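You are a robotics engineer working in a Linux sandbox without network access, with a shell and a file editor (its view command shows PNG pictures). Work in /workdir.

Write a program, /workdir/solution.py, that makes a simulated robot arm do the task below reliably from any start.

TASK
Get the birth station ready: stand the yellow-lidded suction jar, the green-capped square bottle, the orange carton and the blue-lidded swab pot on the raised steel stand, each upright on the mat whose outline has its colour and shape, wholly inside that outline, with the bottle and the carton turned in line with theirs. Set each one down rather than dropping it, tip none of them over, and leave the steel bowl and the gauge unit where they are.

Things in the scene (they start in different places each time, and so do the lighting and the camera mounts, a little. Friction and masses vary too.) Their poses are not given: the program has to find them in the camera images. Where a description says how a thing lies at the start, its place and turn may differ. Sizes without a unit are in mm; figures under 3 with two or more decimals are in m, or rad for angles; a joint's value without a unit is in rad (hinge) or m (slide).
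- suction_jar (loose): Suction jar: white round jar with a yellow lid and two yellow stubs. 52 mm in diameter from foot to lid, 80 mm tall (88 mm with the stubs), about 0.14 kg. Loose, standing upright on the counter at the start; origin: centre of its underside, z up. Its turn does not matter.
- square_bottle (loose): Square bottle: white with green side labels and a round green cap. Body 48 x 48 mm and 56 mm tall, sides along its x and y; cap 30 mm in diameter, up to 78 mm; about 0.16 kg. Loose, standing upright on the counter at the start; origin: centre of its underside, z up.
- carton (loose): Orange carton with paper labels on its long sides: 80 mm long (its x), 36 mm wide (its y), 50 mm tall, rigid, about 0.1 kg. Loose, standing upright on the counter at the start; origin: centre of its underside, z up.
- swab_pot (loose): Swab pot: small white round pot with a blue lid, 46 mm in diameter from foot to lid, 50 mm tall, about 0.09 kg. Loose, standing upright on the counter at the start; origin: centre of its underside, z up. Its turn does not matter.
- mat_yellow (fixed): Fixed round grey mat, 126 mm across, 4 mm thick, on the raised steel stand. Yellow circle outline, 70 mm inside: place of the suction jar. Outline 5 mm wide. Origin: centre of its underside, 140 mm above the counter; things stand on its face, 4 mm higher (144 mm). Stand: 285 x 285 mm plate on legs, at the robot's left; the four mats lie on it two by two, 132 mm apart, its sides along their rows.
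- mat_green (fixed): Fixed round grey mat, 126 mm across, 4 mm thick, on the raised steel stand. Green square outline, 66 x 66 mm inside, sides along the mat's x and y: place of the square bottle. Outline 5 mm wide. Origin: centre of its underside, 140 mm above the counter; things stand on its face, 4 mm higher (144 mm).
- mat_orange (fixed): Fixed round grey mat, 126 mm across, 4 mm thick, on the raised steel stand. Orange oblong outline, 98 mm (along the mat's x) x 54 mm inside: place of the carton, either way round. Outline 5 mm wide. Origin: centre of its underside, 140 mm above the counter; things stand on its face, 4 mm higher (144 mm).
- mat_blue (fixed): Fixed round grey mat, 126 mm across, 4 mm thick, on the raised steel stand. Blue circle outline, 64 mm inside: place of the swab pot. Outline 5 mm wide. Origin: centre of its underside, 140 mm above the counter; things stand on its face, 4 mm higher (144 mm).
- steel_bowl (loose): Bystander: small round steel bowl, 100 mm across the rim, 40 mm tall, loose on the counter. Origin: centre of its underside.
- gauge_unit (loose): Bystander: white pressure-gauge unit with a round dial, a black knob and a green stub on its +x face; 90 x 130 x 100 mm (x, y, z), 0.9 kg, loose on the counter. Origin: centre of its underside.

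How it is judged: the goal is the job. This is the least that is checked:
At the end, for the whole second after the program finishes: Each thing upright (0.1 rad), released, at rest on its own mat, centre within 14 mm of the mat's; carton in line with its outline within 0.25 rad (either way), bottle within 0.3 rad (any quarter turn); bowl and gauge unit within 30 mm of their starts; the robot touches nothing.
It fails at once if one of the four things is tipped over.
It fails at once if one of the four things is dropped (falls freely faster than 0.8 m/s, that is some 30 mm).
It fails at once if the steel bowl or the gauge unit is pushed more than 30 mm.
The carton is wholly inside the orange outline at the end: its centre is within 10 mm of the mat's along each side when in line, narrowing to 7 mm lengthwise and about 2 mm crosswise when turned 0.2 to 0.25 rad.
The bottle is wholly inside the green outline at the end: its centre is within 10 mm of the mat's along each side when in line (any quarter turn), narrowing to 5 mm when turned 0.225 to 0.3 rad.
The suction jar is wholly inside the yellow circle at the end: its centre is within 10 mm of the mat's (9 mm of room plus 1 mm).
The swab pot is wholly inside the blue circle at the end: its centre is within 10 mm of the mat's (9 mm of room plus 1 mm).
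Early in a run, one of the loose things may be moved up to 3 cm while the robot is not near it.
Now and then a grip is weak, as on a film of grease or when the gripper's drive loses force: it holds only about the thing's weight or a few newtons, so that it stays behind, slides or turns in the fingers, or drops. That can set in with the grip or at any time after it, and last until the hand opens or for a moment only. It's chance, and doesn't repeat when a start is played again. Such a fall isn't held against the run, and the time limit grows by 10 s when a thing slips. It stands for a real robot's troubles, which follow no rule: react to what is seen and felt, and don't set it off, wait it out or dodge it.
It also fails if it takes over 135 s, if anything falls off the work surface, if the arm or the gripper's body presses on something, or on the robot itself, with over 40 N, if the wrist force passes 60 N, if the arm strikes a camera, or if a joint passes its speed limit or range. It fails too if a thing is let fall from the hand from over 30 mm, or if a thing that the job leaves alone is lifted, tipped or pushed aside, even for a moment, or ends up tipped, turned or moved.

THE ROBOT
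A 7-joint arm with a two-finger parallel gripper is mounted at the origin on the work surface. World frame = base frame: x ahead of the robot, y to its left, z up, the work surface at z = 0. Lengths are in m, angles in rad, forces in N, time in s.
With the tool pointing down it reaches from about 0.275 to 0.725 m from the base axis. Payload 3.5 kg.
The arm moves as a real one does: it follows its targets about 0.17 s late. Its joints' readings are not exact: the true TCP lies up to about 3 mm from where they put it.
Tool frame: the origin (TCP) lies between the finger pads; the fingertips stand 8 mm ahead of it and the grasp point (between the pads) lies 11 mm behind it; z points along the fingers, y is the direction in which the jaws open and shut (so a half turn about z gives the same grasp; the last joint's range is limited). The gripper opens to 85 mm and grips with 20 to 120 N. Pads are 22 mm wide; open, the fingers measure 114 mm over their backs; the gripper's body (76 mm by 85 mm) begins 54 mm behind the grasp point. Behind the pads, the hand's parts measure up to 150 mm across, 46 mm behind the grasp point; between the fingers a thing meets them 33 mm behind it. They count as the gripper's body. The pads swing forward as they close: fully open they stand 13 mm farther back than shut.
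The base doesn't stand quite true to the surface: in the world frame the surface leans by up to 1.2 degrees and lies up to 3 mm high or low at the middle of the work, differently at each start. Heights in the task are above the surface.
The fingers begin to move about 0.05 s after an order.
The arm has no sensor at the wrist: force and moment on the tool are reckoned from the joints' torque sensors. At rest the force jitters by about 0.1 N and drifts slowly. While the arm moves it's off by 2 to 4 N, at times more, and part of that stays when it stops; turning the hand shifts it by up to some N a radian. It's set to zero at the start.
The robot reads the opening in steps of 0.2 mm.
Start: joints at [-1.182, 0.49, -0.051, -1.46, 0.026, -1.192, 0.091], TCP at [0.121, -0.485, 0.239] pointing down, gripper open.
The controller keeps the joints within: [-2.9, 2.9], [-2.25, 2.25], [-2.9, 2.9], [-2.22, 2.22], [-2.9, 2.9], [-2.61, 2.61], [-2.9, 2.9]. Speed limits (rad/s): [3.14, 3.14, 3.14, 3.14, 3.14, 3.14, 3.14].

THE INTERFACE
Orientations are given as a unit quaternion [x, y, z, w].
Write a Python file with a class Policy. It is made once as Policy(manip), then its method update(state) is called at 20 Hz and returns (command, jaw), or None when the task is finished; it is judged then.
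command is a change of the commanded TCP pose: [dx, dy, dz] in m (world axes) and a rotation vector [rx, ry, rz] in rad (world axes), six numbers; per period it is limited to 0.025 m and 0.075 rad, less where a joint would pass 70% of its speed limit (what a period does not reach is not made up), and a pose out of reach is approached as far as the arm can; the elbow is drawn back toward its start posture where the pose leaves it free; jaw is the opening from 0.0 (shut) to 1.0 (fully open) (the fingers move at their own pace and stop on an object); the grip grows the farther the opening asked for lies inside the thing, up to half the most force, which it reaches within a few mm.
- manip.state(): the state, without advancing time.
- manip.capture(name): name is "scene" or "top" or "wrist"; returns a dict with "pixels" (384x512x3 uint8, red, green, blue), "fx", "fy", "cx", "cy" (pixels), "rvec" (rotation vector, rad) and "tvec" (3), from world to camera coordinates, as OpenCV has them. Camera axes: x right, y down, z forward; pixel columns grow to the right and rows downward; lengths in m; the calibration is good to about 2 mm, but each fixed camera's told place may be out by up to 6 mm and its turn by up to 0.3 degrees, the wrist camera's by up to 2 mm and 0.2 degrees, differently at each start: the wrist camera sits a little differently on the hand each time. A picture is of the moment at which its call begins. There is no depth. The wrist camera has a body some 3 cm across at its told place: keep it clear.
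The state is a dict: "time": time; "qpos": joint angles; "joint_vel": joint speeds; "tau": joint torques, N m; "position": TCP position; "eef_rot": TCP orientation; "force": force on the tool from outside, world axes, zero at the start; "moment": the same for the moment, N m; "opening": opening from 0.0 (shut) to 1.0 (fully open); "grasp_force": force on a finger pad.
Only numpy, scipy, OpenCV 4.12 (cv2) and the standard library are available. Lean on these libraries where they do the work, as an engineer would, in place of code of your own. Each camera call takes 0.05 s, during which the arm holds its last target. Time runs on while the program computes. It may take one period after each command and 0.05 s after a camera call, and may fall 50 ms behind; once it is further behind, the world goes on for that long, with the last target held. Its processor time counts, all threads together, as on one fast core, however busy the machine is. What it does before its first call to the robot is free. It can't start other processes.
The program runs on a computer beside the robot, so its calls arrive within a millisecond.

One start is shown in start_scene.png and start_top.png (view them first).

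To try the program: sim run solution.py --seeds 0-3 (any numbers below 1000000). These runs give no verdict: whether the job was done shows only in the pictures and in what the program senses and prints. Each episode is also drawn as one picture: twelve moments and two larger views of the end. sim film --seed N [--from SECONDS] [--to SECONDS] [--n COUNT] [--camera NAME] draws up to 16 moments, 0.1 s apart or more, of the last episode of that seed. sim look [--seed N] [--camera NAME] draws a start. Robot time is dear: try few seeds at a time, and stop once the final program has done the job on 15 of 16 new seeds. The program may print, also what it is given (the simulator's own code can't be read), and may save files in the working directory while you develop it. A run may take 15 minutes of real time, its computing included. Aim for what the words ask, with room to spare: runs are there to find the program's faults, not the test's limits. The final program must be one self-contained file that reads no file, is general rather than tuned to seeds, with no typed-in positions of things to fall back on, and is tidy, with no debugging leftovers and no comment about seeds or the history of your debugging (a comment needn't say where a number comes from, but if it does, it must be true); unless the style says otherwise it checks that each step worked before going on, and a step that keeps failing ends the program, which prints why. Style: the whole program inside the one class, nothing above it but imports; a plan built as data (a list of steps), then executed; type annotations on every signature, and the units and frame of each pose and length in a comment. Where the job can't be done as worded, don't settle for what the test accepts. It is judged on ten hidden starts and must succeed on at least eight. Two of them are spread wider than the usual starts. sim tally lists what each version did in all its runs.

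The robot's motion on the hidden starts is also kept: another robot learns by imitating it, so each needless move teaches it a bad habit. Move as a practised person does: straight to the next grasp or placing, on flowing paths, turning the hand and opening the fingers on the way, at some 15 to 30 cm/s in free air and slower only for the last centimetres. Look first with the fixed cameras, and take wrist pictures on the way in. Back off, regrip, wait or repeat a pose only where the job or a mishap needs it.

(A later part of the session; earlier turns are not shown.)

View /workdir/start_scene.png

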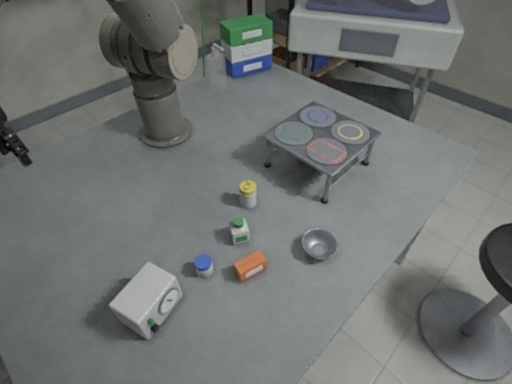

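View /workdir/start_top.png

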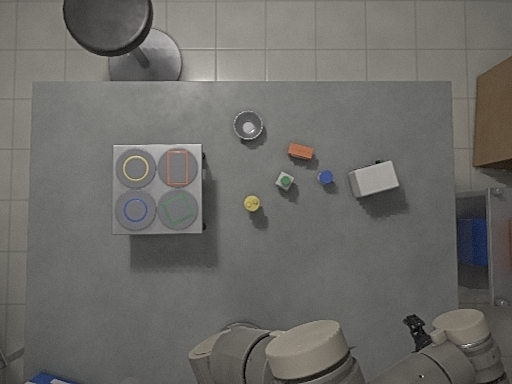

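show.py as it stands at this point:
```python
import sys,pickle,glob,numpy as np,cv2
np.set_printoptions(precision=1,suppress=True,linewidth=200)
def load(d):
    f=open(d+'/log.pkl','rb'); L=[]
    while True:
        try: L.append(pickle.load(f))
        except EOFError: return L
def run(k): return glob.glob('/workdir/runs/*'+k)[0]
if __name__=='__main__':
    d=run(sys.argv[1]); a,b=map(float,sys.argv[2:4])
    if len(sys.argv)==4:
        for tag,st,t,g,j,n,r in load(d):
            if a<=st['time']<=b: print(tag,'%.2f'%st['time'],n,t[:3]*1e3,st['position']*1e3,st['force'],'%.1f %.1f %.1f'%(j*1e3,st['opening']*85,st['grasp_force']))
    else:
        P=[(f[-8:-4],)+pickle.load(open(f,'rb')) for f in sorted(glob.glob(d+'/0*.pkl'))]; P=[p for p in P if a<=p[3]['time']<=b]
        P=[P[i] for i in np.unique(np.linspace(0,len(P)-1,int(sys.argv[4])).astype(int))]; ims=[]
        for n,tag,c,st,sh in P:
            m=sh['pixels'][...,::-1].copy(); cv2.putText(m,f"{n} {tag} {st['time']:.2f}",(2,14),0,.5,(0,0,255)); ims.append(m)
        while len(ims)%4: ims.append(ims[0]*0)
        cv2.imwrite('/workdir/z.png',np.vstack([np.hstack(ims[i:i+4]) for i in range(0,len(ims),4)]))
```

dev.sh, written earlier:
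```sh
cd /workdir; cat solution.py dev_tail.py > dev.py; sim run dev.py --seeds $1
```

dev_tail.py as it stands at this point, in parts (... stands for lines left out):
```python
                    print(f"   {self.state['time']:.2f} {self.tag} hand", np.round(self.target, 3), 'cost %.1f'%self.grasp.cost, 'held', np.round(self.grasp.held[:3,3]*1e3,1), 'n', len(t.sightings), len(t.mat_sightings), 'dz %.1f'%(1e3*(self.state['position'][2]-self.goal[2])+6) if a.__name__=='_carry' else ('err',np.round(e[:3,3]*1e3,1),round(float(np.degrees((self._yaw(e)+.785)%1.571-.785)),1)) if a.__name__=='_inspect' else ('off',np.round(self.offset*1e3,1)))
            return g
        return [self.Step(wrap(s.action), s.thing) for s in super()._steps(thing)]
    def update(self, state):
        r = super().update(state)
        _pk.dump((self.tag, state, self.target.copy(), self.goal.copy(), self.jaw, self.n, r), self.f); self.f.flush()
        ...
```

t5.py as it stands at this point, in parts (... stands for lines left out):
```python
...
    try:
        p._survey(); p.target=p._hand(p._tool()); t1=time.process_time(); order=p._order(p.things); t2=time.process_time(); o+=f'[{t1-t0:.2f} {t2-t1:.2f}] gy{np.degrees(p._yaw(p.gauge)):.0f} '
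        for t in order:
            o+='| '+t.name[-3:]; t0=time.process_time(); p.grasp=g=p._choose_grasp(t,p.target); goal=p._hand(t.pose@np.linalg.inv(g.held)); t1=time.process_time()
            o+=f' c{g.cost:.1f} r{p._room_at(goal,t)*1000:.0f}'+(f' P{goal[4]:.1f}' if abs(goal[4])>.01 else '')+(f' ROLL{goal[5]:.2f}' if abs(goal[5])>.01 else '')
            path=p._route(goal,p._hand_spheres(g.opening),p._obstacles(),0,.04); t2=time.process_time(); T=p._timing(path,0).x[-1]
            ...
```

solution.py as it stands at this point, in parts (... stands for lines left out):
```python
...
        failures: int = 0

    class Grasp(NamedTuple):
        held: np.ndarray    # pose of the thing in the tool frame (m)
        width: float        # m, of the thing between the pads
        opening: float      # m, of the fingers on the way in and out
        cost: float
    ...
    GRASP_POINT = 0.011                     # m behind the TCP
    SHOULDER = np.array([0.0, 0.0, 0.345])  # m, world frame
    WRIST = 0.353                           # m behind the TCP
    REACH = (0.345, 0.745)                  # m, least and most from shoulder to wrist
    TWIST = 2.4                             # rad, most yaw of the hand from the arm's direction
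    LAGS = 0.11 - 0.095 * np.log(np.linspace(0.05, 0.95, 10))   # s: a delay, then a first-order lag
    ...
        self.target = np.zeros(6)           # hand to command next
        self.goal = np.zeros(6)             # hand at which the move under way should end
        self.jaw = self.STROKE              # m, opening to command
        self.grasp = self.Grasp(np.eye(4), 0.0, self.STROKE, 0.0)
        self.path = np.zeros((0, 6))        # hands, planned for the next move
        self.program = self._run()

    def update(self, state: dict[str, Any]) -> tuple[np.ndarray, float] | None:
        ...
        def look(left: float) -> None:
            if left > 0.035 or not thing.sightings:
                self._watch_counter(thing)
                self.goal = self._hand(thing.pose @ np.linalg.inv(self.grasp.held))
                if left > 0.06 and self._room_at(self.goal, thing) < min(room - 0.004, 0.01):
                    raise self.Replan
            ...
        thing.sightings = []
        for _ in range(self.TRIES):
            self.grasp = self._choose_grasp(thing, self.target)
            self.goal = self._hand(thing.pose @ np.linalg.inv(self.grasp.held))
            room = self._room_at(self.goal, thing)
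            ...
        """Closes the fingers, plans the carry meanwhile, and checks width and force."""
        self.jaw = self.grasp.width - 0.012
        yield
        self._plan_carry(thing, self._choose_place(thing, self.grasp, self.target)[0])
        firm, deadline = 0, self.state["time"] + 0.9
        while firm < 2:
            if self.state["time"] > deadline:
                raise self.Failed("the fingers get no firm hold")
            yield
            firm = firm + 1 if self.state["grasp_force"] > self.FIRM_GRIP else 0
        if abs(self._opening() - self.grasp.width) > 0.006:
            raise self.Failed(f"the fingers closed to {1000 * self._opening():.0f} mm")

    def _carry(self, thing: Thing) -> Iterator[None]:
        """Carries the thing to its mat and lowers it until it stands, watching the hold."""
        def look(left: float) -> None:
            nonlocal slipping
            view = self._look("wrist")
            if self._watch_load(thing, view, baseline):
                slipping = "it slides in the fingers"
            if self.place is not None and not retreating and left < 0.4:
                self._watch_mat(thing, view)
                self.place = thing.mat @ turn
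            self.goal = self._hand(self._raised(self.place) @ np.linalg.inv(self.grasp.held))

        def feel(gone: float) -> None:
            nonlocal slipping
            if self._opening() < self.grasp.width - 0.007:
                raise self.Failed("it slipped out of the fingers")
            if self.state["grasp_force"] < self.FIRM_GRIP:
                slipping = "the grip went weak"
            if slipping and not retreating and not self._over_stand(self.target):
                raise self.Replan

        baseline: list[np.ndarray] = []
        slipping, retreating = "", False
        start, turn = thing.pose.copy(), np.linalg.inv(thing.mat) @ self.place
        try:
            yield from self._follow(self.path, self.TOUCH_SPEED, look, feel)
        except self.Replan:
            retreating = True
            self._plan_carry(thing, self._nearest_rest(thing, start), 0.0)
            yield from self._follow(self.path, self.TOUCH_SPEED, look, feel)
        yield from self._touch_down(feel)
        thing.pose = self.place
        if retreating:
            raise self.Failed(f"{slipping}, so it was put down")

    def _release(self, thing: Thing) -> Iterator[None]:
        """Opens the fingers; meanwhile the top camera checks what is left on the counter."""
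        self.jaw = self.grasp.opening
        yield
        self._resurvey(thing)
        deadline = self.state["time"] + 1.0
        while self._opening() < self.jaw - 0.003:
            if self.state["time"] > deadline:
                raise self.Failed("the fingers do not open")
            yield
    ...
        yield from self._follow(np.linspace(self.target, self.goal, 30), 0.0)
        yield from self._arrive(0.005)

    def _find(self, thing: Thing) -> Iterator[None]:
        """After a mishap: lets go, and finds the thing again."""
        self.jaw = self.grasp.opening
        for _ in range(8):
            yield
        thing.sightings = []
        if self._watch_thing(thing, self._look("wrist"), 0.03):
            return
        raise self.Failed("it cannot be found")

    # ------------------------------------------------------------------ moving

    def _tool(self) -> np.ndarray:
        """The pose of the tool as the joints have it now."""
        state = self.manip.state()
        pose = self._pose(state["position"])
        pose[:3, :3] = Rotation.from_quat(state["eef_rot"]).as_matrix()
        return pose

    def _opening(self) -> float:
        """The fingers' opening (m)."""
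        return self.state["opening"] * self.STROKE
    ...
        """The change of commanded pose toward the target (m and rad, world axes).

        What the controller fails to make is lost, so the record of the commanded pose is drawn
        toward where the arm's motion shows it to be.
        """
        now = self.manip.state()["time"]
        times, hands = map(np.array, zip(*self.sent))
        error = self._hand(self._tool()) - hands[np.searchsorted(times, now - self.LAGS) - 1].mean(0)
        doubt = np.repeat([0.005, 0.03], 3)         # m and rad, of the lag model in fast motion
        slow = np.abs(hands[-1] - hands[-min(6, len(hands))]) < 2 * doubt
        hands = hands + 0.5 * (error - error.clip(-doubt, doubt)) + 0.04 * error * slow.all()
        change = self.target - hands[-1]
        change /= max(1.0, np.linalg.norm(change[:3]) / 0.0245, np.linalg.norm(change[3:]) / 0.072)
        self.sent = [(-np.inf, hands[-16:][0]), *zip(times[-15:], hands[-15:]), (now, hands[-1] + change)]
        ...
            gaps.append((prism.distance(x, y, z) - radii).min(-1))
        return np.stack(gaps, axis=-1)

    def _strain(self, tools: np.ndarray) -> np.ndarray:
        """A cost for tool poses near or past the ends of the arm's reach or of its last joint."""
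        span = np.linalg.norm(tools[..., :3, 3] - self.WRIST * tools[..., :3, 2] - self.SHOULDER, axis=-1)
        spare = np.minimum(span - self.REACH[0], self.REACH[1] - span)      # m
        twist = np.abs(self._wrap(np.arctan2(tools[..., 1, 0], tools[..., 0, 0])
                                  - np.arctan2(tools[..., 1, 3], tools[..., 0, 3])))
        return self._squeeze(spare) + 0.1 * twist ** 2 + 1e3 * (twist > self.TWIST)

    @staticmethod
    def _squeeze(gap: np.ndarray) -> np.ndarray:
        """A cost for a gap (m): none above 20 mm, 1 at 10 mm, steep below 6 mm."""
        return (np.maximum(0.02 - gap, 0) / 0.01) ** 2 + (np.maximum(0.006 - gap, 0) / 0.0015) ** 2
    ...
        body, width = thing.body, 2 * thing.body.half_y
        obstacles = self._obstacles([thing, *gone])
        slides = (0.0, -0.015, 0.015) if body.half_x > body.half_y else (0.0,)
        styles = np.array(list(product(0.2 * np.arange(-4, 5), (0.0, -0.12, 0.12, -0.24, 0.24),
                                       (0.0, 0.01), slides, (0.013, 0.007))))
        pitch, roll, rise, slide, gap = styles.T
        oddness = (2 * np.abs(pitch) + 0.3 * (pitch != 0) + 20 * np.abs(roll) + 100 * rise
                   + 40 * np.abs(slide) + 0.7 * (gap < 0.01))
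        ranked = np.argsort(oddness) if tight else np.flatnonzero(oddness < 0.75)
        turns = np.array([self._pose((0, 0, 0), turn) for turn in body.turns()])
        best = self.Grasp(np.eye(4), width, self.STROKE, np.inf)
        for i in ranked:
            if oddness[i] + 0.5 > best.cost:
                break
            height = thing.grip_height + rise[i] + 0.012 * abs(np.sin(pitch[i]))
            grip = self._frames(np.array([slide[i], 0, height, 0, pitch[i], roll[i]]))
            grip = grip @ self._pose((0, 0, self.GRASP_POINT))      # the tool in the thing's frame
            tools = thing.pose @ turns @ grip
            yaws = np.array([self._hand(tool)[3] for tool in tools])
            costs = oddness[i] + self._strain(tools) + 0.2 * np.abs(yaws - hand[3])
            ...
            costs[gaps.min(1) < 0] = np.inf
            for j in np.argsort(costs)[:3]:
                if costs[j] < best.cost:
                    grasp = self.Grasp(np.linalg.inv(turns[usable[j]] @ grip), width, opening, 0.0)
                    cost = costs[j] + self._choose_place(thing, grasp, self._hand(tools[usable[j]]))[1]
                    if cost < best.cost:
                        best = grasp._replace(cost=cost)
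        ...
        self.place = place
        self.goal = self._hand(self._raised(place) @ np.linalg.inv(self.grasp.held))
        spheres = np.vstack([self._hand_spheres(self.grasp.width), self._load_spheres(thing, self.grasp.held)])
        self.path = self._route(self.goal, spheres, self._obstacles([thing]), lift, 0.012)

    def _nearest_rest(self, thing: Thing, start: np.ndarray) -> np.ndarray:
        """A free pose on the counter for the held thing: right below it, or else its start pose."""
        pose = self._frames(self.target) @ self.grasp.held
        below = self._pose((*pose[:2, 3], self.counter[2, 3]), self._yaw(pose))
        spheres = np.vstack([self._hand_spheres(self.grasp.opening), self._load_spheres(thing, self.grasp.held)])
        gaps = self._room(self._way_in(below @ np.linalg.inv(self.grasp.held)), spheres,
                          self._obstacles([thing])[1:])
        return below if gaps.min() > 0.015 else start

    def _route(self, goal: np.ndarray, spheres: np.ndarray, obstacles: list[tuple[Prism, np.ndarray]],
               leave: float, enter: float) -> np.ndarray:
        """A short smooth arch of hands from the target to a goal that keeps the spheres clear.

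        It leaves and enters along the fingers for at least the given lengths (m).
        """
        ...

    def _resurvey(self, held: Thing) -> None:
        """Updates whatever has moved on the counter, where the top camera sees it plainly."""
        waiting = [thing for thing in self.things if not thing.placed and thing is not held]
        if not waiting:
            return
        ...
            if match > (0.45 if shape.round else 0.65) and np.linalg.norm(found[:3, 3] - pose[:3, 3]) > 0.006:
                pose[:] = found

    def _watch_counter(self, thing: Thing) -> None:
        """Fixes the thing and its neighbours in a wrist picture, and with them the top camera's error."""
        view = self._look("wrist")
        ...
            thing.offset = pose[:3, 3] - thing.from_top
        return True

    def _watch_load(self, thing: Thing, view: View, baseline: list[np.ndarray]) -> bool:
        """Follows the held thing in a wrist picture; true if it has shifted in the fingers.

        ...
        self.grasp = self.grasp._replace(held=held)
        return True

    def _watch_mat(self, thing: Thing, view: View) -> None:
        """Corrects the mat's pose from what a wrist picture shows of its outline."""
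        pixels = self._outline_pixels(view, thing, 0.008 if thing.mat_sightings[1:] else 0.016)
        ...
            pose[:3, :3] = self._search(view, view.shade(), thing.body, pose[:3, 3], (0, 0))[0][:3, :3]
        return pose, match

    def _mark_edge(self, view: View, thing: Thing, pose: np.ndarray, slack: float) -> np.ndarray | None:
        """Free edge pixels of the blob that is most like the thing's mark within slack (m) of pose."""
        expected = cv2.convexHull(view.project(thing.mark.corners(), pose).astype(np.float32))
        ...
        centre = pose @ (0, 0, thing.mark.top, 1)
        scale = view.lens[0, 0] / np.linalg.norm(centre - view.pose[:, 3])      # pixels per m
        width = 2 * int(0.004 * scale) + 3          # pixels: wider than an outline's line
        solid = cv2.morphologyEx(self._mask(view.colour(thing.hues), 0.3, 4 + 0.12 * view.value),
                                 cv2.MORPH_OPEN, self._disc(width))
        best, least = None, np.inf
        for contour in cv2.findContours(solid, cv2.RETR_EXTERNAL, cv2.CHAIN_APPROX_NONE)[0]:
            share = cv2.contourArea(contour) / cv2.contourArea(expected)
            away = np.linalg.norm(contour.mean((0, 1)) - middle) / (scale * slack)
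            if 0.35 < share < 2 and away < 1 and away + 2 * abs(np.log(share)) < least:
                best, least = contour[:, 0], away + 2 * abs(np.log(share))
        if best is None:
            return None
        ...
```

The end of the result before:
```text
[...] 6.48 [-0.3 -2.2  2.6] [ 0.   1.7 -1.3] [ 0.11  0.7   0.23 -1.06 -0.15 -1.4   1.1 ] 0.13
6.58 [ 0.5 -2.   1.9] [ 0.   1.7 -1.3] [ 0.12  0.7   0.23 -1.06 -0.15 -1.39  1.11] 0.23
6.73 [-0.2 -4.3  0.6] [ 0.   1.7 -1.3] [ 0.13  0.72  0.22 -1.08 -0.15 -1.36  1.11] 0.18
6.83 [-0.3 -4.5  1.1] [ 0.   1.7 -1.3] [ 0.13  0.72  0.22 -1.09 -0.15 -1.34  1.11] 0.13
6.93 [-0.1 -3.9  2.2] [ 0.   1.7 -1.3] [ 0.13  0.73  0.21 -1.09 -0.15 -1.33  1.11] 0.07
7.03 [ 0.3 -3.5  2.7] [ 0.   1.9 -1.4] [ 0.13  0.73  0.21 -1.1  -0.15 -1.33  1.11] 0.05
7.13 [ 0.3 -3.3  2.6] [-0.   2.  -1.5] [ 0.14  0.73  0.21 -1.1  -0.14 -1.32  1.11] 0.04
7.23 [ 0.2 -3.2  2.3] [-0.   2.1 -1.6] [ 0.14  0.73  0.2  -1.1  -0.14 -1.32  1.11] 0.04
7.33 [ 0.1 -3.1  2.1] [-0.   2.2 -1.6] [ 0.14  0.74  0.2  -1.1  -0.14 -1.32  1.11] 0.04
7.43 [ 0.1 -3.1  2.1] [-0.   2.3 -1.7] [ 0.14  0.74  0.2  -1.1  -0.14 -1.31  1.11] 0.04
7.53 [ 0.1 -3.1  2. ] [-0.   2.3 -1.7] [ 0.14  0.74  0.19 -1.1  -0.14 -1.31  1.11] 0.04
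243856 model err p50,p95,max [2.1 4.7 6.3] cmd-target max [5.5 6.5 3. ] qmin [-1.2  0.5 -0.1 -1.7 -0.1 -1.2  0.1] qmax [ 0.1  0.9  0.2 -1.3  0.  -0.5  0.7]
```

```bash
cd /workdir; python3 - <<'E'
from show import *
for k in ('496884','017195'):
  d=run(k)
  for f in sorted(glob.glob(d+'/000[12].pkl')): st=pickle.load(open(f,'rb'))[2]; print(st['time'],st['position']*1e3)
  for l in load(d)[:9]: print('%.2f'%l[1]['time'],l[2][:3]*1e3,l[1]['position']*1e3,l[-1][0][:3]*1e3)
L=pickle.load(open('data/p2.pkl','rb'))
for l in L[:9]: print('%.2f'%l[1]['time'],l[2]*1e3,l[1]['position']*1e3)
E
```

```text
0.0 [ 121.4 -484.2  235.1]
0.4333 [ 121.4 -484.2  235.2]
0.00 [ 122.3 -483.7  235.2] [ 121.4 -484.2  235.1] [0.9 0.5 0. ]
0.64 [ 129.1 -480.   233.8] [ 121.4 -484.2  235.2] [ 6.9  3.7 -1.4]
0.74 [ 135.1 -476.9  231.8] [ 121.4 -484.2  235.2] [ 5.9  3.2 -2. ]
0.79 [ 142.7 -472.8  229.3] [ 121.8 -484.   235.4] [ 7.6  4.1 -2.5]
0.84 [ 162.9 -461.9  222.5] [ 124.7 -483.7  236.1] [20.3 10.9 -6.8]
0.94 [ 174.7 -455.5  218.6] [ 135.4 -478.7  234.8] [11.8  6.4 -3.9]
0.99 [ 186.6 -449.1  214.6] [ 140.1 -475.6  233.3] [11.8  6.4 -4. ]
1.04 [ 210.2 -436.4  206.7] [ 148.1 -471.2  230.8] [20.7 11.1 -6.9]
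1.14 [ 222.  -430.   202.8] [ 170.9 -458.9  223.6] [14.8  8.  -4.9]
0.0 [ 120.7 -482.1  237.1]
0.4667 [ 120.7 -482.1  237.1]
0.00 [ 121.7 -481.9  237.1] [ 120.7 -482.1  237.1] [1.  0.2 0. ]
0.68 [ 129.3 -480.1  235.8] [ 120.7 -482.1  237.1] [ 7.6  1.7 -1.4]
0.78 [ 135.9 -478.6  234. ] [ 120.7 -482.1  237.1] [ 6.6  1.5 -1.8]
0.83 [ 144.3 -476.7  231.7] [ 121.  -481.9  237.1] [ 8.5  2.  -2.3]
0.88 [ 166.9 -471.5  225.5] [ 123.6 -481.5  237.1] [22.6  5.2 -6.1]
0.98 [ 180.1 -468.4  221.9] [ 135.1 -481.5  237.1] [13.2  3.  -3.6]
1.03 [ 193.3 -465.4  218.4] [ 141.4 -481.3  236.4] [13.2  3.  -3.6]
1.08 [ 219.7 -459.3  211.2] [ 150.9 -479.7  234. ] [23.1  5.3 -6.3]
1.18 [ 232.8 -456.3  207.6] [ 177.1 -473.1  226.7] [16.5  3.8 -4.5]
0.00 [ 121.8 -483.9  235.1] [ 121.6 -484.1  235.2]
0.15 [ 122.2 -483.4  235.1] [ 121.6 -484.2  235.2]
0.20 [ 123.  -482.4  235. ] [ 121.6 -484.2  235.2]
0.25 [ 124.  -481.1  234.9] [ 121.6 -484.2  235.2]
0.35 [ 125.4 -479.4  234.8] [ 122.1 -484.2  236. ]
0.40 [ 127.  -477.4  234.7] [ 122.9 -484.3  237.1]
0.45 [ 129.  -474.9  234.5] [ 123.4 -483.6  237.7]
0.50 [ 131.2 -472.1  234.3] [ 124.  -482.3  238. ]
0.60 [ 133.7 -469.   234.1] [ 126.5 -478.6  238.3]
```

```bash
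cd /workdir; python3 - <<'E'
exec(open('/workdir/ed.py').read())
# observer
between("        doubt = np.repeat([0.005","        change = self.target - hands[-1]",'''        doubt = np.repeat([0.008, 0.05], 3)         # m and rad, of the lag model in fast motion
        recent = (hands[-1] - hands[-min(7, len(hands))]) / doubt
        across = error - recent * doubt * (recent @ (error / doubt)) / (recent @ recent + 1)
        gain = 0.12 if now < 2.5 else 0.03          # the servo takes up an offset as it starts
        hands = hands + 0.25 * (error - error.clip(-doubt, doubt)) + gain * across
''')
rep('''        toward where the arm's motion shows it to be.
''','''        toward where the arm's motion shows it to be, but for small errors along the motion.
''')
# strain
rep("    REACH = (0.345, 0.745)  ","    UPPER_ARM, FOREARM = 0.417, 0.331       # m\n    REACH = (0.35, 0.745)   ")
between("    def _strain","        twist = ",'''    def _strain(self, tools: np.ndarray) -> np.ndarray:
        """A cost for tool poses near the ends of the arm's reach or last joint, or a straight wrist."""
        arm = tools[..., :3, 3] - self.WRIST * tools[..., :3, 2] - self.SHOULDER
        span, out = np.linalg.norm(arm, axis=-1), np.linalg.norm(arm[..., :2], axis=-1)
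        spare = np.minimum(span - self.REACH[0], self.REACH[1] - span)      # m
        cosine = (span ** 2 + self.FOREARM ** 2 - self.UPPER_ARM ** 2) / (2 * span * self.FOREARM)
        slope = np.arctan2(arm[..., 2], out) - np.arccos(cosine.clip(-1, 1))    # of the forearm, elbow up
        bend = np.arccos(np.cos(slope) * (arm[..., :2] * tools[..., :2, 2]).sum(-1) / out
                         + np.sin(slope) * tools[..., 2, 2])
''')
rep("        return self._squeeze(spare) + 0.1 * twist","        return self._squeeze(np.minimum(spare, 0.08 * (bend - 0.2))) + 0.1 * twist")
# grasp with entry pose
rep('''        held: np.ndarray    # pose of the thing in the tool frame (m)
''','''        met: np.ndarray     # pose of the thing in the tool frame (m) before the fingers close
        held: np.ndarray    # the same once the pads have squared it
''')
rep("self.Grasp(np.eye(4), 0.0, self.STROKE, 0.0)","self.Grasp(np.eye(4), np.eye(4), 0.0, self.STROKE, 0.0)")
rep("self.Grasp(np.eye(4), width, self.STROKE, np.inf)","self.grasp._replace(cost=np.inf)")
s=s.replace("self._hand(thing.pose @ np.linalg.inv(self.grasp.held))","self._hand(thing.pose @ np.linalg.inv(self.grasp.met))")
rep('''            grip = self._frames(np.array([slide[i], 0, height, 0, pitch[i], roll[i]]))
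            grip = grip @ self._pose((0, 0, self.GRASP_POINT))      # the tool in the thing's frame
''','''            grip, squared = (self._frames(np.array([slide[i], 0, height, 0, pitch[i], cant]))
                             @ self._pose((0, 0, self.GRASP_POINT))
                             for cant in (roll[i], 0.0))            # the tool in the thing's frame
''')
rep('''                    grasp = self.Grasp(np.linalg.inv(turns[usable[j]] @ grip), width, opening, 0.0)
''','''                    met, held = np.linalg.inv(turns[usable[j]] @ np.array([grip, squared]))
                    grasp = self.Grasp(met, held, width, opening, 0.0)
''')
rep('''        styles = np.array(list(product(0.2 * np.arange(-4, 5), (0.0, -0.12, 0.12, -0.24, 0.24),
                                       (0.0, 0.01), slides, (0.013, 0.007))))
''','''        rolls = (0.0,) if body.round else (0.0, -0.12, 0.12, -0.24, 0.24)
        styles = np.array(list(product(0.2 * np.arange(-4, 5), rolls, (0.0, 0.01), slides, (0.013, 0.007))))
''')
rep('''        yield
        self._plan_carry(thing, self._choose_place(thing, self.grasp, self.target)[0])
''','''        yield
        self._watch_thing(thing, self._look("wrist"), 0.02)
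        self._plan_carry(thing, self._choose_place(thing, self.grasp, self.target)[0])
''')
rep('''{1000 * self._opening():.0f} mm")
''','''{1000 * self._opening():.0f} mm")
        shift = (np.linalg.inv(self._tool()) @ thing.pose - self.grasp.met)[:3, 3]      # m, tool frame
        self.grasp = self.grasp._replace(held=self._pose(shift * (1, 0, 1)) @ self.grasp.held)
''')
between("    def _watch_load","    def _watch_mat",'''    def _watch_load(self, thing: Thing, view: View) -> bool:
        """Follows the held thing in a wrist picture; true if it has shifted in the fingers."""
        tool = view.pose @ self.mount
        thing.pose, thing.from_top = tool @ self.grasp.held, None
        edge = self._mark_edge(view, thing, thing.pose, 0.035)
        if edge is None:
            return False
        pose, share = self._fit_mark(thing, [(view, edge)], thing.pose, tool[:3, :3], (0.01, 0.003, 0.01, 0, 0, 0))
        seen = (np.linalg.inv(view.pose) @ pose @ (0, 0, thing.mark.top, 1))[:3]    # m, camera frame
        if self.load_seen is None:
            if share > 0.7:     # aiming by the camera's own view of the middle cancels its sideways error
                aside = (np.linalg.inv(tool) @ (pose - thing.pose))[1, 3]
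                self.grasp = self.grasp._replace(held=self._pose((0, aside, 0)) @ self.grasp.held)
                self.load_seen = seen
            return False
        ray = seen / np.linalg.norm(seen)
        drift = seen - self.load_seen
        if np.linalg.norm(np.cross(drift, ray)) < 0.0025:       # depth alone is too unsure to tell
            return False
        turned, fit = self._fit_mark(thing, [(view, edge)], pose, tool[:3, :3], (0.01, 0.003, 0.01, 0, 0.4, 0))
        if max(share, fit) < 0.7:
            return False
        if fit > 0.7 and turned[:3, 2] @ pose[:3, 2] < np.cos(0.12):
            pose = turned
        self.grasp, self.load_seen = self.grasp._replace(held=np.linalg.inv(tool) @ pose), seen
        return True

''')
rep("        self.path = np.zeros((0, 6))        # hands, planned for the next move\n","""        self.place = np.eye(4)              # pose at which the held thing is to be set down
        self.path = np.zeros((0, 6))        # hands that take it there
        self.load_seen: np.ndarray | None = None    # m, wrist camera frame: top of the held thing
        self.mount = np.eye(4)              # pose of the tool in the wrist camera's frame (m)
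""")
between("    def _carry(","    def _release(",'''    def _carry(self, thing: Thing) -> Iterator[None]:
        """Carries the thing to its mat and lowers it until it stands.

        If the hold fails on the way, it is set down at once on the counter, unless it is already
        above the stand.
        """
        def look(left: float) -> None:
            nonlocal trouble
            view = self._look("wrist")
            if self._watch_load(thing, view):
                trouble = "it slides in the fingers"
            if not aborted and left < 0.4:
                self._watch_mat(thing, view)
                self.place = thing.mat @ turn
            self.goal = self._hand(self._raised(self.place) @ np.linalg.inv(self.grasp.held))

        def feel(gone: float) -> None:
            nonlocal trouble
            if self._opening() < self.grasp.width - 0.007:
                raise self.Failed("it slipped out of the fingers")
            if self.state["grasp_force"] < self.FIRM_GRIP:
                trouble = "the grip went weak"
            if trouble and gone < 0.04 and self.state["position"][2] < gripped[2] + 0.003:
                self.target, thing.pose = gripped, start
                raise self.Failed(f"{trouble} before it was lifted")
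            if trouble and not aborted and not self._over_stand(self.target):
                raise self.Replan

        trouble, aborted, self.load_seen = "", False, None
        gripped = np.r_[self.state["position"], self.target[3:]]        # hand
        start, turn = thing.pose.copy(), np.linalg.inv(thing.mat) @ self.place
        try:
            yield from self._follow(self.path, self.TOUCH_SPEED, look, feel)
        except self.Replan:
            aborted = True
            self._plan_carry(thing, self._nearest_rest(thing, start), 0.0)
            yield from self._follow(self.path, self.TOUCH_SPEED, look, lambda gone: feel(np.inf))
        yield from self._touch_down(feel)
        thing.pose = self.place.copy()
        if aborted:
            raise self.Failed(f"{trouble}, so it was put down")

''')
rep('''        self.path = self._route(self.goal, spheres, self._obstacles([thing]), lift, 0.012)
''','''        if not lift and np.linalg.norm((self.goal - self.target)[:2]) < 0.015:
            self.path = np.linspace(self.target, self.goal, 40)
        else:
            self.path = self._route(self.goal, spheres, self._obstacles([thing]), lift, 0.012)
''')
between("    def _nearest_rest","    def _route",'''    def _nearest_rest(self, thing: Thing, start: np.ndarray) -> np.ndarray:
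        """The nearest free upright pose on the counter for the held thing, or else its start pose."""
        pose = self._frames(self.target) @ self.grasp.held
        rests = np.array([self._pose((pose[0, 3] + x, pose[1, 3] + y, self.counter[2, 3]), self._yaw(pose))
                          for x, y in sorted(product(0.04 * np.arange(-2, 3), repeat=2), key=np.linalg.norm)])
        tools = rests @ np.linalg.inv(self.grasp.held)
        spheres = np.vstack([self._hand_spheres(self.grasp.opening), self._load_spheres(thing, self.grasp.held)])
        gaps = self._room(self._way_in(tools), spheres, self._obstacles([thing])[1:]).min((1, 2))
        free = (gaps > 0.015) & (self._strain(tools) < 2) & (self._from_stand(*rests[:, :2, 3].T) > 0.05)
        nearer = np.linalg.norm(rests[:, :2, 3] - pose[:2, 3], axis=1) < np.linalg.norm((start - pose)[:2, 3])
        return rests[np.argmax(free & nearer)] if np.any(free & nearer) else start

''')
between("    def _find(","    # ------------------------------------------------------------------ moving",'''    def _find(self, thing: Thing) -> Iterator[None]:
        """After a mishap: lets go and finds the thing again, moving over it to see if need be."""
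        thing.placed, thing.sightings, thing.from_top, thing.offset = False, [], None, None
        self.jaw = self.grasp.opening
        for _ in range(6):
            yield
        for turn in (0.0, 0.0, 1.0, -1.0):      # rad: another side, should the hand itself hide it
            if self._recognise(thing, self._look("wrist")):
                return
            spot = self._glimpse(thing)
            bearing = np.arctan2(spot[1], spot[0])
            radius = np.clip(np.linalg.norm(spot[:2]) - 0.03, 0.38, 0.66)       # m from the base axis
            self.goal = np.array([radius * np.cos(bearing), radius * np.sin(bearing),
                                  0.3 if self._from_stand(*spot[:2]) < 0.15 else 0.17, bearing + turn, 0, 0])
            yield from self._follow(self._route(self.goal, self._hand_spheres(self.jaw),
                                                self._obstacles([thing]), 0.03, 0.0), 0.0)
            yield from self._arrive(0.01)
        raise self.Failed("it cannot be found")

''')
rep('''    def _watch_counter(''','''    def _glimpse(self, thing: Thing) -> np.ndarray:
        """Roughly where a fixed camera shows the thing's colour (m, world frame); else where it was last."""
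        spots = []
        for camera in ("top", "scene"):
            view = self._look(camera)
            for blob in self._blobs(view, thing, 5):
                high, low = (view.cast(blob.mean(0)[None], level + 0.04)[0]
                             for level in (self.stand[2, 3], self.counter[2, 3]))
                spots.append(high if self._from_stand(*high[:2]) < 0 else low)
        last = thing.pose[:3, 3]
        spots = [spot for spot in spots if np.linalg.norm((spot - last)[:2]) < 0.4
                 and np.linalg.norm((spot - self.gauge[:3, 3])[:2]) > 0.07]
        return min(spots, key=lambda spot: np.linalg.norm((spot - last)[:2]), default=last)

    def _recognise(self, thing: Thing, view: View) -> bool:
        """Looks for the thing standing anywhere in a wrist picture, on the counter or the stand."""
        best, likeness = None, 0.7
        for blob, level in product(self._blobs(view, thing, 13), (self.counter[2, 3], self.stand[2, 3])):
            x, y, _ = view.cast(blob.mean(0)[None], level + (thing.mark.bottom + thing.mark.top) / 2)[0]
            if level > self.counter[2, 3] and self._from_stand(x, y) > 0:
                continue
            for yaw in (0.0,) if thing.mark.round else np.arange(4) * np.pi / 4:
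                pose = self._pose((x, y, level), yaw)
                edge = self._mark_edge(view, thing, pose, 0.03)
                if edge is not None:
                    pose, share = self._fit_mark(thing, [(view, edge)], pose, np.eye(3),
                                                 (0.02, 0.02, 0.001, 0, 0, 0 if thing.mark.round else 0.4))
                    if share > likeness and abs(pose[2, 3] - level) < 0.012:
                        best, likeness = pose, share
        if best is not None:
            if thing.mark.round and not thing.body.round:
                best[:3, :3] = self._search(view, view.shade(), thing.body, best[:3, 3], (0, 0))[0][:3, :3]
            thing.pose = best
        return best is not None

    def _watch_counter(''')
rep('''        solid = cv2.morphologyEx(self._mask(view.colour(thing.hues), 0.3, 4 + 0.12 * view.value),
                                 cv2.MORPH_OPEN, self._disc(width))
        best, least = None, np.inf
        for contour in cv2.findContours(solid, cv2.RETR_EXTERNAL, cv2.CHAIN_APPROX_NONE)[0]:
            share = cv2.contourArea(contour) / cv2.contourArea(expected)
            away = np.linalg.norm(contour.mean((0, 1)) - middle) / (scale * slack)
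''','''        best, least = None, np.inf
        for blob in self._blobs(view, thing, width):
            share = cv2.contourArea(blob) / cv2.contourArea(expected)
            away = np.linalg.norm(blob.mean(0) - middle) / (scale * slack)
''')
rep("contour[:, 0], away","blob, away")
rep('''    def _mark_edge(''','''    def _blobs(self, view: View, thing: Thing, width: int) -> list[np.ndarray]:
        """The edge pixels of each patch of the thing's colour that is at least a width (pixels) across."""
        solid = cv2.morphologyEx(self._mask(view.colour(thing.hues), 0.3, 4 + 0.12 * view.value),
                                 cv2.MORPH_OPEN, self._disc(width))
        return [edge[:, 0] for edge in cv2.findContours(solid, cv2.RETR_EXTERNAL, cv2.CHAIN_APPROX_NONE)[0]]

    def _mark_edge(''')
rep("if not thing.placed and thing is not held]","if thing.from_top is not None and thing is not held]")
rep("thing.from_top, thing.offset = False, [], None, None","thing.from_top = False, [], None")
rep("    TRIES = 4  ","    TRIES = 5  ")
save()
s=open('/workdir/dev_tail.py').read()
s=s.replace("    def update(","""    def _find(self, t):
        self.tag = 'find'; yield from super()._find(t); print('   found', np.round(t.pose[:3,3],3), np.round(t.pose[:3,2],2))
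    def update(""")
open('/workdir/dev_tail.py','w').write(s)
E
sed -i 's/np.linalg.inv(g.held)); t1/np.linalg.inv(g.met)); t1/' t5.py; OMP_NUM_THREADS=1 python3 t5.py > o.txt; grep -E 'FAIL|ROLL|c[3-9]\.|c[1-9][0-9]' o.txt; grep -o ' P[-0-9.]*' o.txt | sort | uniq -c; bash dev.sh 7-10
```

```text
9 [0.19 0.07] gy-3 | pot c0.4 r68 68/30 2.7+2.8s (0.01 0.03)| jar c0.1 r92 16/19 2.3+2.7s (0.01 0.03)| tle c0.2 r63 11/20 3.0+2.3s (0.00 0.03)| ton c6.2 r8 P0.4 ROLL0.12 7/15 3.9+4.4s (0.46 0.04)
121 [0.20 0.07] gy170 | tle c0.4 r140 140/33 2.2+3.4s (0.00 0.03)| jar c0.1 r31 15/22 3.9+3.1s (0.00 0.03)| pot c0.2 r70 10/18 3.1+2.9s (0.00 0.03)| ton c3.5 r11 P-0.6 8/19 4.2+4.9s (0.14 0.03)
131 [0.37 0.08] gy3 | pot c1.0 r39 P-0.2 39/18 2.6+3.4s (0.01 0.03)| tle c0.3 r68 14/20 2.6+2.2s (0.00 0.04)| jar c0.4 r20 15/19 1.9+2.2s (0.00 0.03)| ton c3.5 r7 P0.4 5/3 3.0+2.2s (0.11 0.04)
139 [0.19 0.09] gy0 | tle c0.3 r48 48/33 2.8+2.8s (0.00 0.03)| pot c0.2 r48 12/26 2.6+2.2s (0.01 0.04)| jar c2.7 r16 P-0.8 16/9 2.6+2.9s (0.08 0.05)| ton c5.4 r8 P-0.4 5/16 3.8+3.2s (0.35 0.03)
195 [0.24 0.08] gy7 | jar c0.2 r40 40/23 2.3+2.4s (0.01 0.03)| pot c0.2 r76 10/26 2.5+2.6s (0.01 0.04)| tle c0.3 r91 14/30 2.4+2.9s (0.00 0.03)| ton c5.8 r10 P0.2 ROLL0.12 7/9 2.5+2.6s (0.45 0.03)
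213 [0.25 0.11] gy0 | jar c0.3 r37 37/28 2.6+2.6s (0.01 0.04)| tle c0.2 r64 11/18 2.4+2.9s (0.01 0.04)| pot c0.2 r54 12/25 3.0+2.5s (0.01 0.05)| ton c8.7 r8 ROLL-0.24 2/12 3.3+3.8s (0.94 0.06)
     34  P-0.2
      3  P-0.4
      1  P-0.6
      1  P-0.8
      2  P0.2
      5  P0.4
seed 7: ran (36.99 s, 0.49 s of it while the program computed)
  peaks (forces smoothed over 0.04 s; joint_speed as a share of its limit): {'wrist_N': 14.44, 'joint_speed': 0.57}
  printed:
    /workdir/runs/1799218458080985741
       3.34 bottle_grip hand [ 0.508 -0.334  0.035 -0.755 -0.    -0.   ] cost 0.3 held [-0.1 -0.  39.1] n 5 0 ('off', array([-2.2,  1.4, -1.8]))
       7.24 bottle_carry hand [ 0.509  0.244  0.19  -0.396  0.    -0.   ] cost 0.3 held [-0.1 -0.  39.1] n 5 7 dz -2.7
    7.5 s, square bottle: on its mat with 8.5 mm to spare
       7.49 bottle_inspect hand [ 0.509  0.244  0.19  -0.396  0.    -0.   ] cost 0.3 held [-0.1 -0.  39.1] n 1 7 ('err', array([ 0.3, -0.5, -2.8]), 0.0)
       10.64 jar_grip hand [ 0.587 -0.119  0.053 -0.262  0.    -0.   ] cost 0.1 held [-1.4 -0.  51.9] n 7 0 ('off', array([-2.1,  1.1,  1.8]))
       13.54 jar_carry hand [ 0.499  0.111  0.201 -0.262  0.    -0.   ] cost 0.1 held [-1.4 -0.4 51.9] n 7 6 dz -3.7
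    13.8 s, suction jar: on its mat with 8.4 mm to spare
       13.79 jar_inspect hand [ 0.499  0.111  0.201 -0.262  0.    -0.   ] cost 0.1 held [-1.4 -0.4 51.9] n 1 6 ('err', array([ 0.6, -0. , -4.7]), 0.0)
       17.04 carton_grip hand [ 0.653 -0.248  0.018  0.282 -0.    -0.   ] cost 0.9 held [-0.7 -0.  18.1] n 7 0 ('off', array([-2.3,  1.1,  1.9]))
       20.64 carton_carry hand [ 0.641  0.231  0.171 -0.003  0.    -0.   ] cost 0.9 held [-0.7 -0.7 18.1] n 7 6 dz -0.9
    20.9 s, carton: on its mat with 7.5 mm to spare
       20.89 carton_inspect hand [ 0.641  0.231  0.171 -0.003  0.    -0.   ] cost 0.9 held [-0.7 -0.7 18.1] n 1 6 ('err', array([ 1.5,  0. , -2.3]), 0.2)
    25.1 s, swab pot: the arm does not get there
       found [0.538 0.013 0.003] [0. 0. 1.]
       25.89 pot_grip hand [ 0.541  0.018  0.028  1.047 -0.6   -0.   ] cost 1.7 held [-22.4  -0.   18.4] n 2 0 ('off', array([-2. ,  0.8,  2. ]))
       29.09 pot_carry hand [ 0.633  0.105  0.177  1.047 -0.6   -0.   ] cost 1.7 held [-22.4  -0.7  18.4] n 2 6 dz -2.3
    29.3 s, swab pot: it is not seen upright on its mat
       found [0.629 0.101 0.146] [0. 0. 1.]
       33.09 pot_grip hand [ 0.63   0.102  0.172  0.262  0.    -0.   ] cost 0.0 held [-1.1 -0.  23.2] n 4 6 ('off', array([-2. ,  0.8,  2. ]))
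       34.64 pot_carry hand [ 0.63   0.099  0.172  0.262  0.    -0.   ] cost 0.0 held [-1.1 -0.5 23.2] n 4 9 dz -0.3
    34.9 s, swab pot: on its mat with 7.3 mm to spare
       34.89 pot_inspect hand [ 0.63   0.099  0.172  0.262  0.    -0.   ] cost 0.0 held [-1.1 -0.5 23.2] n 1 9 ('err', array([1.3, 1.1, 0.7]), 0.0)
    All four things stand on their mats.
seed 8: ran (29.44 s, 0.49 s of it while the program computed)
  peaks (forces smoothed over 0.04 s; joint_speed as a share of its limit): {'wrist_N': 23.6, 'joint_speed': 0.36}
  printed:
    /workdir/runs/1799218458071798772
       3.14 pot_grip hand [ 0.37  -0.233  0.021 -0.785 -0.    -0.   ] cost 0.4 held [ 1.6 -0.  17.3] n 7 0 ('off', array([6.4, 5.3, 3. ]))
       6.59 pot_carry hand [ 0.559  0.187  0.164 -0.785 -0.    -0.   ] cost 0.4 held [ 1.6 -0.6 17.3] n 7 5 dz -1.8
    6.8 s, swab pot: on its mat with 8.4 mm to spare
       6.84 pot_inspect hand [ 0.559  0.187  0.164 -0.785 -0.    -0.   ] cost 0.4 held [ 1.6 -0.6 17.3] n 1 5 ('err', array([ 0.3,  0.5, -4.5]), 0.0)
       10.09 jar_grip hand [ 0.515 -0.25   0.053 -0.524  0.    -0.   ] cost 0.2 held [-0.8 -0.  50.3] n 6 0 ('off', array([-3.4,  1.4,  3. ]))
       13.89 jar_carry hand [ 0.418  0.305  0.197 -0.262  0.    -0.   ] cost 0.2 held [-0.8 -0.6 50.3] n 6 7 dz -2.2
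    14.1 s, suction jar: on its mat with 8.2 mm to spare
       14.14 jar_inspect hand [ 0.418  0.305  0.197 -0.262  0.    -0.   ] cost 0.2 held [-0.8 -0.6 50.3] n 1 7 ('err', array([ 0.2,  0.8, -3.6]), 15.0)
       17.29 carton_grip hand [ 0.556 -0.034  0.02   0.378 -0.    -0.   ] cost 0.7 held [ 1.  -0.  15.4] n 7 0 ('off', array([-3.4,  0.7,  3.2]))
       20.34 carton_carry hand [ 0.548  0.316  0.164 -0.025  0.    -0.   ] cost 0.7 held [ 1.  -0.7 15.4] n 7 6 dz 1.0
    20.6 s, carton: on its mat with 7.6 mm to spare
       20.59 carton_inspect hand [ 0.548  0.316  0.164 -0.025  0.    -0.   ] cost 0.7 held [ 1.  -0.7 15.4] n 1 6 ('err', array([ 0. ,  0.9, -2. ]), -0.7)
       23.94 bottle_grip hand [ 0.501 -0.122  0.042 -0.292 -0.    -0.   ] cost 0.1 held [-0.2 -0.  38.1] n 7 0 ('off', array([-3.2,  1.5,  4.4]))
       27.04 bottle_carry hand [ 0.429  0.173  0.185 -0.263  0.    -0.   ] cost 0.1 held [-0.2 -0.8 38.1] n 7 5 dz -3.4
    27.3 s, square bottle: on its mat with 8.5 mm to spare
       27.29 bottle_inspect hand [ 0.429  0.173  0.185 -0.263  0.    -0.   ] cost 0.1 held [-0.2 -0.8 38.1] n 1 5 ('err', array([ 0.5,  0.4, -5.7]), 0.0)
    All four things stand on their mats.
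seed 9: ran (33.31 s, 0.81 s of it while the program computed)
  peaks (forces smoothed over 0.04 s; joint_speed as a share of its limit): {'wrist_N': 15.98, 'joint_speed': 0.28}
  printed:
    /workdir/runs/1799218457921440708
       3.65 pot_grip hand [ 0.56  -0.247  0.021 -0.785 -0.    -0.   ] cost 0.4 held [-0.5 -0.  18.9] n 6 0 ('off', array([-8.5, -5.2,  5.9]))
       7.25 pot_carry hand [ 0.443  0.213  0.165 -0.524 -0.    -0.   ] cost 0.4 held [-0.5  1.4 18.9] n 6 6 dz -3.0
    7.5 s, swab pot: on its mat with 8.5 mm to spare
       7.50 pot_inspect hand [ 0.443  0.213  0.165 -0.524 -0.    -0.   ] cost 0.4 held [-0.5  1.4 18.9] n 1 6 ('err', array([-0. ,  0.5, -4.4]), 15.0)
       10.30 jar_grip hand [ 0.517 -0.081  0.054 -0.262  0.    -0.   ] cost 0.1 held [-0.5 -0.  50.9] n 6 0 ('off', array([-8.5, -5.9,  4.3]))
       13.65 jar_carry hand [ 0.564  0.354  0.195 -0.262  0.    -0.   ] cost 0.1 held [-0.5  1.1 50.9] n 6 6 dz -1.3
    13.9 s, suction jar: on its mat with 7.9 mm to spare
       13.90 jar_inspect hand [ 0.564  0.354  0.195 -0.262  0.    -0.   ] cost 0.1 held [-0.5  1.1 50.9] n 1 6 ('err', array([-0.7,  0.9, -4.2]), 0.0)
       17.25 bottle_grip hand [ 0.635 -0.083  0.04  -0.674 -0.    -0.   ] cost 0.2 held [-1.1 -0.  37.8] n 7 0 ('off', array([-8.5, -5.4,  3.8]))
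    17.5 s, square bottle: the grip went weak before it was lifted
       found [ 0.63  -0.083  0.001] [0. 0. 1.]
       18.45 bottle_grip hand [ 0.627 -0.081  0.033 -0.644 -0.    -0.   ] cost 0.1 held [-0.5 -0.  36.7] n 2 0 ('off', array([-8.4, -5.3,  3.8]))
       21.80 bottle_carry hand [ 0.575  0.222  0.177 -0.542  0.    -0.   ] cost 0.1 held [-0.5  0.9 36.7] n 2 5 dz -6.3
    22.1 s, square bottle: on its mat with 7.8 mm to spare
       22.05 bottle_inspect hand [ 0.575  0.222  0.177 -0.542  0.    -0.   ] cost 0.1 held [-0.5  0.9 36.7] n 1 5 ('err', array([-0.8, -1.2, -7.3]), 0.0)
       26.51 carton_grip hand [ 0.57  -0.415  0.022 -1.799  0.     0.12 ] cost 5.6 held [-15.5  -0.   15.4] n 5 0 ('off', array([-8.2, -5.3,  3.8]))
       30.91 carton_carry hand [ 0.445  0.35   0.164  0.469 -0.    -0.   ] cost 5.6 held [-15.5   1.7  15.4] n 5 8 dz 1.5
    31.2 s, carton: on its mat with 8.5 mm to spare
       31.16 carton_inspect hand [ 0.445  0.35   0.164  0.469 -0.    -0.   ] cost 5.6 held [-15.5   1.7  15.4] n 1 8 ('err', array([0.4, 0.1, 1.5]), 0.3)
    All four things stand on their mats.
seed 10: ran (33.72 s, 0.68 s of it while the program computed)
  peaks (forces smoothed over 0.04 s; joint_speed as a share of its limit): {'wrist_N': 14.14, 'joint_speed': 0.26}
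  printed:
    /workdir/runs/1799218458100114789
       3.77 jar_grip hand [ 0.512 -0.266  0.052 -0.785 -0.    -0.   ] cost 0.3 held [-0.8 -0.  52.6] n 6 0 ('off', array([-1.8,  0.6,  1. ]))
    3.9 s, suction jar: the grip went weak before it was lifted
       found [ 0.512 -0.266  0.001] [0. 0. 1.]
       6.03 jar_grip hand [ 0.511 -0.266  0.049 -0.524  0.    -0.   ] cost 0.2 held [ 0.9 -0.  50.4] n 6 0 ('off', array([-1.1, -0.4,  1. ]))
       9.88 jar_carry hand [ 0.491  0.255  0.199 -0.524  0.    -0.   ] cost 0.2 held [ 0.9 -1.1 50.4] n 6 8 dz -2.6
    10.1 s, suction jar: on its mat with 8.5 mm to spare
       10.12 jar_inspect hand [ 0.491  0.255  0.199 -0.524  0.    -0.   ] cost 0.2 held [ 0.9 -1.1 50.4] n 1 8 ('err', array([ 0.4,  0.4, -3.4]), 0.0)
       13.32 pot_grip hand [ 0.536 -0.116  0.02  -0.262  0.    -0.   ] cost 0.1 held [-0.5 -0.  18.2] n 7 0 ('off', array([-2.4, -0.8,  1.7]))
    13.6 s, swab pot: the grip went weak before it was lifted
       found [ 0.529 -0.114  0.002] [0. 0. 1.]
       15.57 pot_grip hand [ 0.528 -0.114  0.018  0.    -0.    -0.   ] cost 0.2 held [ 1.3 -0.  15.9] n 6 0 ('off', array([-2.4, -1. ,  1.5]))
       18.48 pot_carry hand [ 0.607  0.109  0.163  0.     0.    -0.   ] cost 0.2 held [ 1.3 -0.9 15.9] n 6 3 dz -3.3
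    18.7 s, swab pot: on its mat with 8.0 mm to spare
       18.73 pot_inspect hand [ 0.607  0.109  0.163  0.     0.    -0.   ] cost 0.2 held [ 1.3 -0.9 15.9] n 1 3 ('err', array([ 0.9,  0.4, -3.8]), 0.0)
       21.57 bottle_grip hand [ 0.458 -0.136  0.042 -0.614 -0.    -0.   ] cost 0.2 held [ 0.2 -0.  37.7] n 6 0 ('off', array([-1.8, -1. ,  1.6]))
       24.32 bottle_carry hand [ 0.477  0.124  0.188 -0.334  0.    -0.   ] cost 0.2 held [ 0.2 -0.8 37.7] n 6 5 dz -1.1
    24.6 s, square bottle: on its mat with 7.6 mm to spare
       24.57 bottle_inspect hand [ 0.477  0.124  0.188 -0.334  0.    -0.   ] cost 0.2 held [ 0.2 -0.8 37.7] n 1 5 ('err', array([ 0.6,  1.4, -6.3]), 0.0)
       27.77 carton_grip hand [ 0.678 -0.198  0.018 -0.074 -0.    -0.   ] cost 1.1 held [-1.8 -0.  19.1] n 6 0 ('off', array([-1.6, -1.4,  1.5]))
       31.32 carton_carry hand [ 0.624  0.239  0.167  0.5    0.    -0.   ] cost 1.1 held [-1.8 -1.1 19.1] n 6 7 dz -1.8
    31.6 s, carton: on its mat with 7.9 mm to spare
       31.57 carton_inspect hand [ 0.624  0.239  0.167  0.5    0.    -0.   ] cost 1.1 held [-1.8 -1.1 19.1] n 1 7 ('err', array([ 1.1,  0. , -2.4]), 0.2)
    All four things stand on their mats.
seed 7 drawn, picture: /workdir/pics/film_25_7.png
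seed 8 drawn, picture: /workdir/pics/film_25_8.png
seed 9 drawn, picture: /workdir/pics/film_25_9.png
seed 10 drawn, picture: /workdir/pics/film_25_10.png
4 run
```

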